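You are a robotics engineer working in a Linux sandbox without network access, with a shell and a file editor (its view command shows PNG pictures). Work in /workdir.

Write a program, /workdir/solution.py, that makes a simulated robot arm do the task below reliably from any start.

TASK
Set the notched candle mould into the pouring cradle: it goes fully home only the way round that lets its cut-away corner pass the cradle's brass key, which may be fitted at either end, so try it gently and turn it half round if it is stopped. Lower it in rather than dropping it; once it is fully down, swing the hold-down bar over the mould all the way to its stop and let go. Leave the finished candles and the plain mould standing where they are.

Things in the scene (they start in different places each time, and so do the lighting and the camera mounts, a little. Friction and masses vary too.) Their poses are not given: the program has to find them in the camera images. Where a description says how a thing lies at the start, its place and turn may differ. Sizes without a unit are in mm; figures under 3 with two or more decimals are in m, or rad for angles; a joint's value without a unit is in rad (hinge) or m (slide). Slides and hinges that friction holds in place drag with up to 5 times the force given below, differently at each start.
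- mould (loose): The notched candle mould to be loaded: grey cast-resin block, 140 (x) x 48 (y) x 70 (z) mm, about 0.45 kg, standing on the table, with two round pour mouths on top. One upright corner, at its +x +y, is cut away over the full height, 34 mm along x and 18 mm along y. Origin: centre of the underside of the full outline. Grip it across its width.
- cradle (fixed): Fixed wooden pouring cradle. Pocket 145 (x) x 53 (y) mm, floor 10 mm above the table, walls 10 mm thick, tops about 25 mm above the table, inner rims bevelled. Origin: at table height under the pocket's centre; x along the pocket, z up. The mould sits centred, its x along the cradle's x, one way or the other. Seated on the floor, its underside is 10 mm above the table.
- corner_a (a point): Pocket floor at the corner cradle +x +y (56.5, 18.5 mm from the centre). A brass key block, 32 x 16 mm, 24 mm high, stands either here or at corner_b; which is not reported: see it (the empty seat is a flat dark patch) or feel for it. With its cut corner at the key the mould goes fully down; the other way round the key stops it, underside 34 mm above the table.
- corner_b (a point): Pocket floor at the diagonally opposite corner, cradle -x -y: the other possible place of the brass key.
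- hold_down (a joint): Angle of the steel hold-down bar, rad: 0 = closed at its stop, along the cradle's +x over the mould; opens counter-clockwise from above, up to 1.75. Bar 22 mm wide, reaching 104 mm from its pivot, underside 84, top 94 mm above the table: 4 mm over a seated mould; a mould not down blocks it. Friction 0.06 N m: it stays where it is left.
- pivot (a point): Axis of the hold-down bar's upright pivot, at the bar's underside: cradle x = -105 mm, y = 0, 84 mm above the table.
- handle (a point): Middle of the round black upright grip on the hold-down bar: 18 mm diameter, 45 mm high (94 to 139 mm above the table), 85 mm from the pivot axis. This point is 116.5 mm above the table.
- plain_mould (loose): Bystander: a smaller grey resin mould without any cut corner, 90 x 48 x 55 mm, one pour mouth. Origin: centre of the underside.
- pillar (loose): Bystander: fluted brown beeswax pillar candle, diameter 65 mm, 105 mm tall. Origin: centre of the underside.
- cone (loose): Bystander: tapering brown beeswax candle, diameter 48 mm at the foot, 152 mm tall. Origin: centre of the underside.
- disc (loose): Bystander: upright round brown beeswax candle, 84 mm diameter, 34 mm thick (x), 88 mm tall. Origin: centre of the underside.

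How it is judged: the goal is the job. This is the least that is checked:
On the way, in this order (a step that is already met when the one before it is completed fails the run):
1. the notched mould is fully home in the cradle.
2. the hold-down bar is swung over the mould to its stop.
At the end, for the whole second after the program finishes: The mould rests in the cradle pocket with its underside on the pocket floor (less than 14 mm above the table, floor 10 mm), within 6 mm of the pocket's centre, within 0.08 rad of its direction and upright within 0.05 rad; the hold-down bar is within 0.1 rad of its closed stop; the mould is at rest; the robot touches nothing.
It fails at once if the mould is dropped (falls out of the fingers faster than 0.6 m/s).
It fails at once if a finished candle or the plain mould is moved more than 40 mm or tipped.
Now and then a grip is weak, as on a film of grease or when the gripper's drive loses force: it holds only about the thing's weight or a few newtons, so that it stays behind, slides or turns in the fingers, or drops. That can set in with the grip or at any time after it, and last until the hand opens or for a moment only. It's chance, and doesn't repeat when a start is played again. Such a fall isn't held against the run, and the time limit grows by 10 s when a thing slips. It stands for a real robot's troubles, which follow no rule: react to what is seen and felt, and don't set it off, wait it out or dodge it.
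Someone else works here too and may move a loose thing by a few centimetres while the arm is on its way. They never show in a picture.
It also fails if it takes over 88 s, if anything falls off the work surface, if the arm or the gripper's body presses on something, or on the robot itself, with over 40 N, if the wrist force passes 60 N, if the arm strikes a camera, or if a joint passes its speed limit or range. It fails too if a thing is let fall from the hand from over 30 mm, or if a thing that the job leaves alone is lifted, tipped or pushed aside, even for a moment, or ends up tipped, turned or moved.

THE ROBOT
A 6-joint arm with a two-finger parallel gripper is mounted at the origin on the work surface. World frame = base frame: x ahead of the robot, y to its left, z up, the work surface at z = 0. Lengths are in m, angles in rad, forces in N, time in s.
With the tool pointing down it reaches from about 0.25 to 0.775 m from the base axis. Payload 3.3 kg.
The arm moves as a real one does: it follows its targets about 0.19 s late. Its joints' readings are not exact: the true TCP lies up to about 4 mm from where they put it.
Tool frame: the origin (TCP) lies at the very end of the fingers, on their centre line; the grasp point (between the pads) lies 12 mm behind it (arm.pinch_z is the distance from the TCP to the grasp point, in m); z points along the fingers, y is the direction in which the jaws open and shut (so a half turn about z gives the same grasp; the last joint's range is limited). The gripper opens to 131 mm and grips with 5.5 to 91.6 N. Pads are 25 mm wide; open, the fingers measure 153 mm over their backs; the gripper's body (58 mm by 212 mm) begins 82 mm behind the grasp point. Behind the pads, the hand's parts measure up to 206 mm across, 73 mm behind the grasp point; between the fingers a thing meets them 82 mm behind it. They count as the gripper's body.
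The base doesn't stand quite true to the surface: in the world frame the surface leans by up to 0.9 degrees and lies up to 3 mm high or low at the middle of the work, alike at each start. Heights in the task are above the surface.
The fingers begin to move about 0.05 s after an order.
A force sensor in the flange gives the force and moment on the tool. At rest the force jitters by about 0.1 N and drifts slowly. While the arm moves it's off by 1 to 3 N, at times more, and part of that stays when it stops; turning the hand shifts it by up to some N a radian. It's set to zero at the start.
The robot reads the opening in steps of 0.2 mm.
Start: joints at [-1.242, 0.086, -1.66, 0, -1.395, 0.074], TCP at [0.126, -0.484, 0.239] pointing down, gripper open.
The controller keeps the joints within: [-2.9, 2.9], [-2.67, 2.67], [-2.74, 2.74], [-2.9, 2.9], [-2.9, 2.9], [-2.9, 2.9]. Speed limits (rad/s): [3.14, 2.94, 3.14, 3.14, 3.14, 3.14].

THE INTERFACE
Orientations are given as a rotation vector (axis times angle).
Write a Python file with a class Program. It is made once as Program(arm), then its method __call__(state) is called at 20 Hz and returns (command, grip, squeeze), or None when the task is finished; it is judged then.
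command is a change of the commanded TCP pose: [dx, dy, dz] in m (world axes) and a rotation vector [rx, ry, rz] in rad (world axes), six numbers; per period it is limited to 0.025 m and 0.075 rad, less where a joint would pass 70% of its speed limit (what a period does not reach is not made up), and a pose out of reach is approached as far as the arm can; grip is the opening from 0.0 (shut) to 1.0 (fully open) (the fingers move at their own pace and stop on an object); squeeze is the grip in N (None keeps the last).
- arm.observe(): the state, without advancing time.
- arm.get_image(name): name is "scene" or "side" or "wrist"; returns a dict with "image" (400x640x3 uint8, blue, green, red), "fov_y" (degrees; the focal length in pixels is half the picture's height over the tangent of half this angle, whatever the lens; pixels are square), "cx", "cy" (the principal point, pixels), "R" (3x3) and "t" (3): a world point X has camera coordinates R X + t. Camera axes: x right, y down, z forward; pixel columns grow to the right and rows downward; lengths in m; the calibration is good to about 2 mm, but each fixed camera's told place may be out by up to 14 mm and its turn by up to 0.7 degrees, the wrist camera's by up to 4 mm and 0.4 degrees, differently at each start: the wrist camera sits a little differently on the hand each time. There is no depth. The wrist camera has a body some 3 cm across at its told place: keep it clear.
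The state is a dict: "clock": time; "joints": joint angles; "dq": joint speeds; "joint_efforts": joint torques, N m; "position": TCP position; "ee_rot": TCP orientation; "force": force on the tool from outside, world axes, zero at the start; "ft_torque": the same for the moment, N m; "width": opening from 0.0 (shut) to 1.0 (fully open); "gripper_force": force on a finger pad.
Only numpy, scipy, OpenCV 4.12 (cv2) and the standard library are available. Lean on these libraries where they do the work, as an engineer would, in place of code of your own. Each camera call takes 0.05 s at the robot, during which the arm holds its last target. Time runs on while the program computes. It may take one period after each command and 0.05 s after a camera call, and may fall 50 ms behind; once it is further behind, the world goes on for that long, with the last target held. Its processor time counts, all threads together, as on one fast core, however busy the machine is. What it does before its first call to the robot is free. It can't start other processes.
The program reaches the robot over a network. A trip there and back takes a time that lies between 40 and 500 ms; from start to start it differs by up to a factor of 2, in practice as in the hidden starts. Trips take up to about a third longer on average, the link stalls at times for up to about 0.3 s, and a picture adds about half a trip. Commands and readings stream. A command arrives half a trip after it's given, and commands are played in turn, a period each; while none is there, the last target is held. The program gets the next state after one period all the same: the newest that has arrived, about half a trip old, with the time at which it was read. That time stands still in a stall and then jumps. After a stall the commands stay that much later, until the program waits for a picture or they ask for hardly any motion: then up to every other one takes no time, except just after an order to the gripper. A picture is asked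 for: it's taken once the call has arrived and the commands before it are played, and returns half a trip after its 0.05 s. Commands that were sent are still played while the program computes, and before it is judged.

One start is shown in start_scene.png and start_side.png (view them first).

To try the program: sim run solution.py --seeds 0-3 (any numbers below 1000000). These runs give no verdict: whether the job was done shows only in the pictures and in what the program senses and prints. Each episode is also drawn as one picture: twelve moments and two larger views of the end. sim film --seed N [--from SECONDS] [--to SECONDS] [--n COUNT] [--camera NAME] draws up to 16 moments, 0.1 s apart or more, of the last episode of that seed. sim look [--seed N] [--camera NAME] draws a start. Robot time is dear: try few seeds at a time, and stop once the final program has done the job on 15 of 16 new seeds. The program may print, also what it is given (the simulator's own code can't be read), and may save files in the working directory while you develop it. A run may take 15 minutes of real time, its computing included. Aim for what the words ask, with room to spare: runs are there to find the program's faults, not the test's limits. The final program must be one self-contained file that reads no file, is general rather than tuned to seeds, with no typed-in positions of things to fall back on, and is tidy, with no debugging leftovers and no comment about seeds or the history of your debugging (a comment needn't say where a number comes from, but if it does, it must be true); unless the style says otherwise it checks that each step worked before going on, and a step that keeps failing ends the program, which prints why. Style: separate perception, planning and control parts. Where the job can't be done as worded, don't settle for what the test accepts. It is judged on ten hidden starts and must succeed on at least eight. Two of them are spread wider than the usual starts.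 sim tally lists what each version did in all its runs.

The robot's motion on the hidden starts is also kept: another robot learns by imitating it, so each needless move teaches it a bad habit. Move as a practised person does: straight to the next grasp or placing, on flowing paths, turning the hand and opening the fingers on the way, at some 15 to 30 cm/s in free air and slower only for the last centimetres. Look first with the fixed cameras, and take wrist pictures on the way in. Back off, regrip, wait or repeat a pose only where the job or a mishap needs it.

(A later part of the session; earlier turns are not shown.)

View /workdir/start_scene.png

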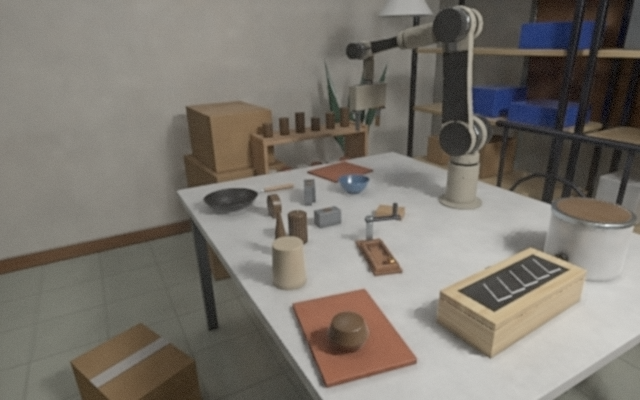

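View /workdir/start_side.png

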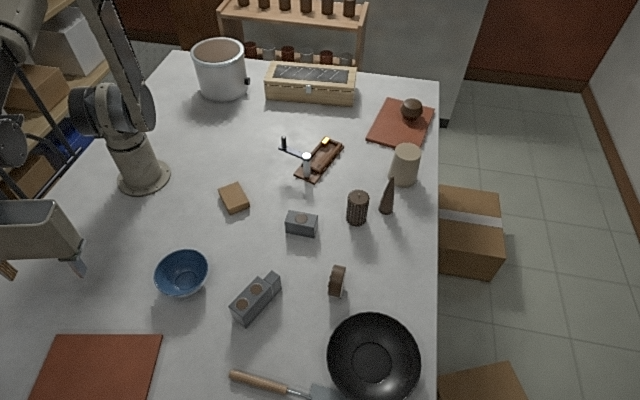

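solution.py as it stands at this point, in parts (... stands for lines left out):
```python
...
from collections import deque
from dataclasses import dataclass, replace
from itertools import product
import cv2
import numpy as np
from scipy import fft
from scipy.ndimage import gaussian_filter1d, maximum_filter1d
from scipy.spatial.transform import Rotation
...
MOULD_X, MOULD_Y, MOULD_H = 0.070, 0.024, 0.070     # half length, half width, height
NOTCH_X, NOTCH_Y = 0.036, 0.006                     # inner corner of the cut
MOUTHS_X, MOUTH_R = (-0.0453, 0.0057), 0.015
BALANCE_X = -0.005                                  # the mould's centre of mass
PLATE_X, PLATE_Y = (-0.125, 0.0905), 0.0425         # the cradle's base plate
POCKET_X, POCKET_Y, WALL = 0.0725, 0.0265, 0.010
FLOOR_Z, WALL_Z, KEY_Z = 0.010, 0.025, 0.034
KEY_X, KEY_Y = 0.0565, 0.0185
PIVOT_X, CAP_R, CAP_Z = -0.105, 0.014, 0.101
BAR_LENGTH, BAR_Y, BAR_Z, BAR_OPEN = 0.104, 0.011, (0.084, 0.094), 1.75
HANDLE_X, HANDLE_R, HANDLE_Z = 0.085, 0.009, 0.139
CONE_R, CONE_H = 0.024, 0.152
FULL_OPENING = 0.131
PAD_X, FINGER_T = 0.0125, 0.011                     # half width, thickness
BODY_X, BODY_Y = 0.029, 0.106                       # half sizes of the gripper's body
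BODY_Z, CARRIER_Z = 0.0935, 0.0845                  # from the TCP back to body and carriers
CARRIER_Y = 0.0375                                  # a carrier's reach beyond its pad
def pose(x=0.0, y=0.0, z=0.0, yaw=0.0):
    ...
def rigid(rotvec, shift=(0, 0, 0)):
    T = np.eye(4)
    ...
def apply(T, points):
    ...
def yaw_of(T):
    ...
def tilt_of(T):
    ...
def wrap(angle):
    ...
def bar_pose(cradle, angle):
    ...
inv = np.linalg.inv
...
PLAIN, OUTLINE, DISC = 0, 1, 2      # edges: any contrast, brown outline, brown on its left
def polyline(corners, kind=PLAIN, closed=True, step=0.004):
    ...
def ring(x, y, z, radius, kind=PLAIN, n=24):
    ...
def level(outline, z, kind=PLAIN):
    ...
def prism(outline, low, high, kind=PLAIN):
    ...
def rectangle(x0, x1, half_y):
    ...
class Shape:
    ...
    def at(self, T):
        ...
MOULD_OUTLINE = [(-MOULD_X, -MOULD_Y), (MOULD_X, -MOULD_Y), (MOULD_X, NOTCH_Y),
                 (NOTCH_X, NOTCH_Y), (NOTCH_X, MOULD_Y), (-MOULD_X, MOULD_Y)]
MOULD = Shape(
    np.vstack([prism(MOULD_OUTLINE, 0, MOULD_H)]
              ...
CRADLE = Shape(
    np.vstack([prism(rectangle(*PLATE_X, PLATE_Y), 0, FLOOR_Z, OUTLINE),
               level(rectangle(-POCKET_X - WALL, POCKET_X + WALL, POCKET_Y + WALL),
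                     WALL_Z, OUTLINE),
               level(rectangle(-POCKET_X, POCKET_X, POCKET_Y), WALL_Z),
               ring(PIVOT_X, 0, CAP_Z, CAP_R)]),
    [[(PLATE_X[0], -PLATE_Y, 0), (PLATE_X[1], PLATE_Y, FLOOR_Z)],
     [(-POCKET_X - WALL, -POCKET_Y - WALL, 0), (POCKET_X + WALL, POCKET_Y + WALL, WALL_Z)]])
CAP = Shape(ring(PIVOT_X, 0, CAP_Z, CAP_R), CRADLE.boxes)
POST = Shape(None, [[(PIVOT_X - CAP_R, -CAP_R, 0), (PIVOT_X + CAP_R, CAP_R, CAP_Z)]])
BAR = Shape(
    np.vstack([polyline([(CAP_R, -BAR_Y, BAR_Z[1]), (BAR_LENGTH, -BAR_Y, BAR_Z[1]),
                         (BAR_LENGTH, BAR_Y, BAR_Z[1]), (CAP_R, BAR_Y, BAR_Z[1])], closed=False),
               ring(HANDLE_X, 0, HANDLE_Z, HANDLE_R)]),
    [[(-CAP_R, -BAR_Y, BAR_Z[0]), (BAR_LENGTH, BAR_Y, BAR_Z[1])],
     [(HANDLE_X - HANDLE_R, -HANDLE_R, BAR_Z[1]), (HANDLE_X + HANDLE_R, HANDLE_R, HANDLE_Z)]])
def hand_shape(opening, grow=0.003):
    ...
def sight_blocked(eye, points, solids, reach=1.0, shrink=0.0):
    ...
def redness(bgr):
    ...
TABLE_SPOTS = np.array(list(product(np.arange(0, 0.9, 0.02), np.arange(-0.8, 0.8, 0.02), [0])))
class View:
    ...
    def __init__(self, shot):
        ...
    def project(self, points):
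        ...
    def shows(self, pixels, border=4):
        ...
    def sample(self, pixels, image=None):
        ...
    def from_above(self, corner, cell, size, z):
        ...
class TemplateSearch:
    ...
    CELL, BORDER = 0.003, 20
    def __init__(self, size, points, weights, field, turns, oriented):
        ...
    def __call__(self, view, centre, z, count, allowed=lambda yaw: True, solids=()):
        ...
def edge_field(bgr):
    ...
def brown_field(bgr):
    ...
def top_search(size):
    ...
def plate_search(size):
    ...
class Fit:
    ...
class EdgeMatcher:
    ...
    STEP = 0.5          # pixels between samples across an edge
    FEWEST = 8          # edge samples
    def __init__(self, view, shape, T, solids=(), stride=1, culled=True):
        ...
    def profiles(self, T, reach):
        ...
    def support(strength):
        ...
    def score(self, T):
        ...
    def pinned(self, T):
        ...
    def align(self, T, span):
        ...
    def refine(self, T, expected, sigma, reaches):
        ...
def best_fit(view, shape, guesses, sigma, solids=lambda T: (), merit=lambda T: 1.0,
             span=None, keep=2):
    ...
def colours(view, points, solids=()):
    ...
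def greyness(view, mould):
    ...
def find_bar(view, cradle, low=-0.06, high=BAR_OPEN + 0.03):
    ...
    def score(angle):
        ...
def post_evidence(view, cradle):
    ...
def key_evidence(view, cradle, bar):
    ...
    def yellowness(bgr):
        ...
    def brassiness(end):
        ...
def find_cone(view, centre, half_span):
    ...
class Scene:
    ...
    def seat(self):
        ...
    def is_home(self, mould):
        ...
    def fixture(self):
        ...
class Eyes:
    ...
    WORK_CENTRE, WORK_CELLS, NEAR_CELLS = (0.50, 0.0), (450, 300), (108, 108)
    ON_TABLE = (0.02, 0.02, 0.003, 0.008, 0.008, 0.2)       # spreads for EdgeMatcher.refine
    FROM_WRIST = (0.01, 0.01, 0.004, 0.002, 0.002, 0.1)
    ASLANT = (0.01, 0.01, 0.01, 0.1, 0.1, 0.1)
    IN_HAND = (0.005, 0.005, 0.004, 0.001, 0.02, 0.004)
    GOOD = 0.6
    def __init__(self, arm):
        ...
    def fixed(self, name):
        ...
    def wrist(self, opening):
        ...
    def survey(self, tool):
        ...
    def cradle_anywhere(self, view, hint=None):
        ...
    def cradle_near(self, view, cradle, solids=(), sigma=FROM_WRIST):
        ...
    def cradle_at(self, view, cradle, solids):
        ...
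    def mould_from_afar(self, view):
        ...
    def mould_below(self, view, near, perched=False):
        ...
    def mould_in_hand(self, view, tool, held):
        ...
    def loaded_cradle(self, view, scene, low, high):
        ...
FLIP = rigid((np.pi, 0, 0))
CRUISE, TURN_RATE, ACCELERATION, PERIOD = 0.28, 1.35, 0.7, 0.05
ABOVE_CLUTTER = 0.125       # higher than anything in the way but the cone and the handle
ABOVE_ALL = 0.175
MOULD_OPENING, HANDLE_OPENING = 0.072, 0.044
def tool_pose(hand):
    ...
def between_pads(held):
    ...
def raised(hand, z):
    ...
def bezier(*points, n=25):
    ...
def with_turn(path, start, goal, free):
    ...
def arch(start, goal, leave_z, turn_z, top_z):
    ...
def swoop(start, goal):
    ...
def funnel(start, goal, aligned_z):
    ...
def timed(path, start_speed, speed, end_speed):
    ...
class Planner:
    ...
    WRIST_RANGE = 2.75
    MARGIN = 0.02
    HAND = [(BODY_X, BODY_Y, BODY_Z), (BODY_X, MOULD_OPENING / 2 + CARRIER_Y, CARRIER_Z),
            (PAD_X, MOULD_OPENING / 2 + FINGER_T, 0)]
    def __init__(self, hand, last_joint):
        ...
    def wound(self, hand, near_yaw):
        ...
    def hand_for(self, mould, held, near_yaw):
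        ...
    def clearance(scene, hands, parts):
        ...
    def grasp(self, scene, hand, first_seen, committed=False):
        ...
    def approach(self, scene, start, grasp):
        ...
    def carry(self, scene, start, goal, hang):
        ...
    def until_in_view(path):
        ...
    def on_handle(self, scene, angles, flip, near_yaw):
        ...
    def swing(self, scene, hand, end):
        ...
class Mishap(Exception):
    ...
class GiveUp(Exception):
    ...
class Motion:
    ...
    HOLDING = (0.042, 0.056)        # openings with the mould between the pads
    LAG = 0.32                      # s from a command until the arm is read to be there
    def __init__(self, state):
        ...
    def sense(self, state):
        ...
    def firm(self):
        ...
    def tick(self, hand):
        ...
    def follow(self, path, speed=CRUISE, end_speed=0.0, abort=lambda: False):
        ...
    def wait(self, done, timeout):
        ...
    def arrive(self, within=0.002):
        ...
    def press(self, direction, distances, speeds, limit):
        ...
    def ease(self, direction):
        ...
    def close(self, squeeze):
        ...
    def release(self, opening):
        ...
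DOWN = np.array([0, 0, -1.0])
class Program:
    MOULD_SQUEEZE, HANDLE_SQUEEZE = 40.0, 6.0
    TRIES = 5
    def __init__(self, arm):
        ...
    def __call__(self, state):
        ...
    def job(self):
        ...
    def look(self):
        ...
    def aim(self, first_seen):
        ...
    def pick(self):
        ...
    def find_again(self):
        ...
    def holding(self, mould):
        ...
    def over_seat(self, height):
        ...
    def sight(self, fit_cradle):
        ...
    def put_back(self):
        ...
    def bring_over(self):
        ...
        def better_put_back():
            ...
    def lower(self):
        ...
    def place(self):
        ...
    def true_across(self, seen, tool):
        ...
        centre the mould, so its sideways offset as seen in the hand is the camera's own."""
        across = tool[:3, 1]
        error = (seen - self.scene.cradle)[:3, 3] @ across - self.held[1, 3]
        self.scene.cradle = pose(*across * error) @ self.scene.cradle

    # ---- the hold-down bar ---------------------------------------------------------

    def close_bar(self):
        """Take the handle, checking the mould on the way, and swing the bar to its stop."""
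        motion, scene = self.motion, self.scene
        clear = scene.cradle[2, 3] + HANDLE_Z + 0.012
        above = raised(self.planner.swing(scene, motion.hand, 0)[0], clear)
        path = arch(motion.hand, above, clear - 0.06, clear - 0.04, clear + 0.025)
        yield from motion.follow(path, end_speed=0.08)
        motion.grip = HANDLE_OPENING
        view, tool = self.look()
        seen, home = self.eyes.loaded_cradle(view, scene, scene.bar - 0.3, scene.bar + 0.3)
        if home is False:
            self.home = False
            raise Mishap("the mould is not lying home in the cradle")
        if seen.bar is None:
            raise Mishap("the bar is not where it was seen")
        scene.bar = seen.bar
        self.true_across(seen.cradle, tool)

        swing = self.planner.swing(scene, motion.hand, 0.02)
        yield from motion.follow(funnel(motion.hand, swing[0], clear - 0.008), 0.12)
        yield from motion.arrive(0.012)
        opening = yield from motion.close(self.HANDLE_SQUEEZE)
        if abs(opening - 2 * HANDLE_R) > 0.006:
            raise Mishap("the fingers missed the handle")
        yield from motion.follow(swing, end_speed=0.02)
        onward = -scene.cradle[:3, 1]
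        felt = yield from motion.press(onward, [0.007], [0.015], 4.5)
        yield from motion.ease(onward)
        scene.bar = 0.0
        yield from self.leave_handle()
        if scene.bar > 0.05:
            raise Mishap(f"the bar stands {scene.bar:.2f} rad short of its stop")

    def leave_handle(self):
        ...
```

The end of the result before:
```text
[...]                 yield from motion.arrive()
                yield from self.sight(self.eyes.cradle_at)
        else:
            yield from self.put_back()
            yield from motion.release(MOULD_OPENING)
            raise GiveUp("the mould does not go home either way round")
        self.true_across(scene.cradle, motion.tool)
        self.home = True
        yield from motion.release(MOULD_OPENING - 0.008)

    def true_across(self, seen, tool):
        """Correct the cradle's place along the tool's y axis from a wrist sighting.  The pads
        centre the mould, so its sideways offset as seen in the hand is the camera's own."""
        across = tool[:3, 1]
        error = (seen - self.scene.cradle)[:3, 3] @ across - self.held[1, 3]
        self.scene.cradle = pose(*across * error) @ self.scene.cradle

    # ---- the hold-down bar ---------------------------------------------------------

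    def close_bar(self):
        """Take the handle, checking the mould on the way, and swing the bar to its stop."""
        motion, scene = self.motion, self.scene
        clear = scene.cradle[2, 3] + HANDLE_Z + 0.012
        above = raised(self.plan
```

```bash
cd /workdir && n=$(grep -n 'def close_bar' dev/main.py | cut -d: -f1); sed -n "$n,\$p" dev/main.py; sed -n 338,354p dev/main.py; cat dev/hook.py | head -60; grep -n 'fixed(' dev/*.py
```

```text
    def close_bar(self):
        """Take the handle, checking the mould on the way, and swing the bar to its stop."""
        motion, scene = self.motion, self.scene
        clear = scene.cradle[2, 3] + HANDLE_Z + 0.012
        above = raised(self.planner.swing(scene, motion.hand, 0)[0], clear)
        path = arch(motion.hand, above, clear - 0.06, clear - 0.04, clear + 0.025)
        yield from motion.follow(path, end_speed=0.08)
        motion.grip = HANDLE_OPENING
        view, tool = self.look()
        seen, home = self.eyes.loaded_cradle(view, scene, scene.bar - 0.3, scene.bar + 0.3)
        if home is False:
            self.home = False
            raise Mishap("the mould is not lying home in the cradle")
        if seen.bar is None:
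            raise Mishap("the bar is not where it was seen")
        scene.bar = seen.bar
        self.true_across(seen.cradle, tool)

        swing = self.planner.swing(scene, motion.hand, 0.02)
        yield from motion.follow(funnel(motion.hand, swing[0], clear - 0.008), 0.12)
        yield from motion.arrive(0.012)
        opening = yield from motion.close(self.HANDLE_SQUEEZE)
        if abs(opening - 2 * HANDLE_R) > 0.006:
            raise Mishap("the fingers missed the handle")
        yield from motion.follow(swing, end_speed=0.02)
        onward = -scene.cradle[:3, 1]
        felt = yield from motion.press(onward, [0.007], [0.015], 4.5)
        trace("swung", felt, motion.force, apply(inv(scene.cradle), motion.position))
        yield from motion.ease(onward)
        scene.bar = 0.0
        yield from self.leave_handle()
        if scene.bar > 0.05:
            raise Mishap(f"the bar stands {scene.bar:.2f} rad short of its stop")

    def leave_handle(self):
        """Let go, rise clear of the handle and see where the bar stands."""
        motion, scene = self.motion, self.scene
        yield from motion.release(HANDLE_OPENING)
        clear = scene.cradle[2, 3] + HANDLE_Z + 0.025
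        yield from motion.follow([raised(motion.hand, max(clear, motion.hand[2]))])
        seen, _ = self.eyes.loaded_cradle(self.look()[0], scene, -0.06, BAR_OPEN + 0.03)
        if seen.bar is None:
            raise GiveUp("the bar cannot be made out")
        scene.bar = seen.bar


def trace(*a): pass
        grey, red = bgr.sum(2), redness(bgr)
        grey = grey / (grey.mean(1, keepdims=True) + 30)
        d_grey, d_red = (gaussian_filter1d(v, 1.0, axis=1, order=1)[:, 4:-4] / self.STEP
                         for v in (grey, red))
        strength = np.hypot(d_grey, 1.5 * d_red)
        step = (red[:, 7:-1] - red[:, 1:-7]) * self.brown[:, None]
        strength *= np.where(self.brown[:, None] != 0, np.clip(step / 0.12, 0.02, 1), 1)
        depth = (points @ view.R.T + view.t)[:, 2:]
        slope = np.c_[normals * view.focal, -np.sum(normals * (pixels - view.centre), 1)]
        slope = slope / depth @ view.R @ T[:3, :3]
        return strength, offsets[4:-4], np.c_[slope, np.cross(self.edges[:, :3], slope)]

    @staticmethod
    def support(strength):
        return strength ** 2 / (strength ** 2 + 0.035 ** 2)

    def score(self, T):


# ---- development logging
import pickle, time, os, traceback
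LOG={'states':[], 'pics':[], 'trace':[]}
def _show(a):
    if isinstance(a,Fit): return f'Fit({_show(a.pose)} s={a.score:.2f} n={a.count} p={a.pinned:.0f})'
    if isinstance(a,np.ndarray) and a.shape==(4,4): return '<'+' '.join('%.1f'%v for v in np.r_[a[:3,3]*1000,Rotation.from_matrix(a[:3,:3]).as_euler('xyz',degrees=True)])+'>'
    if isinstance(a,(list,tuple)): return '['+', '.join(_show(b) for b in a)+']'
    if isinstance(a,np.ndarray): return str(a.round(4))
    if isinstance(a,(float,np.floating)): return '%.3f'%a
    return str(a)
def trace(*a):
    t=LOG['states'][-1]['clock'] if LOG['states'] else 0
    LOG['trace'].append((t,len(LOG['pics']),a)); print('%.1f'%t,*[_show(b) for b in a])
_P=Program
class _Arm:
    def __init__(s,a): s.a=a
    def get_image(s,n):
        d=s.a.get_image(n); LOG['pics'].append(dict(d,name=n,i=len(LOG['states'])-1)); return d
class Program(_P):
    def __init__(s,arm): super().__init__(_Arm(arm))
    def __call__(s,st):
        LOG['states'].append(dict(st))
        try: c=super().__call__(st)
        except Exception: print(traceback.format_exc()); c=None
        LOG['states'][-1].update(cmd=s.motion.hand.copy(),grip=s.motion.grip,loaded=s.motion.loaded)
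        if c is None:
            f='/workdir/data/r%d.pkl'%(time.time_ns()//1000%10**10); print(f); pickle.dump(LOG,open(f,'wb'))
        return c
dev/main.py:553:    def fixed(self, name):
dev/main.py:558:        view = self.fixed("wrist")
dev/main.py:565:        views = [self.fixed("side"), self.fixed("scene")]
dev/main.py:566:        self.camera_to_tool = inv(self.fixed("wrist").pose) @ tool
dev/main.py:1107:               or self.eyes.mould_from_afar(self.eyes.fixed("side"))
dev/main.py:1108:               or self.eyes.mould_from_afar(self.eyes.fixed("scene")))
dev/p1.py:537:    def fixed(self, name):
dev/p1.py:542:        view = self.fixed("wrist")
dev/p1.py:549:        views = [self.fixed("side"), self.fixed("scene")]
dev/p1.py:550:        self.camera_to_tool = inv(self.fixed("wrist").pose) @ tool
dev/run.py:553:    def fixed(self, name):
dev/run.py:558:        view = self.fixed("wrist")
dev/run.py:565:        views = [self.fixed("side"), self.fixed("scene")]
dev/run.py:566:        self.camera_to_tool = inv(self.fixed("wrist").pose) @ tool
dev/run.py:1107:               or self.eyes.mould_from_afar(self.eyes.fixed("side"))
dev/run.py:1108:               or self.eyes.mould_from_afar(self.eyes.fixed("scene")))
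```

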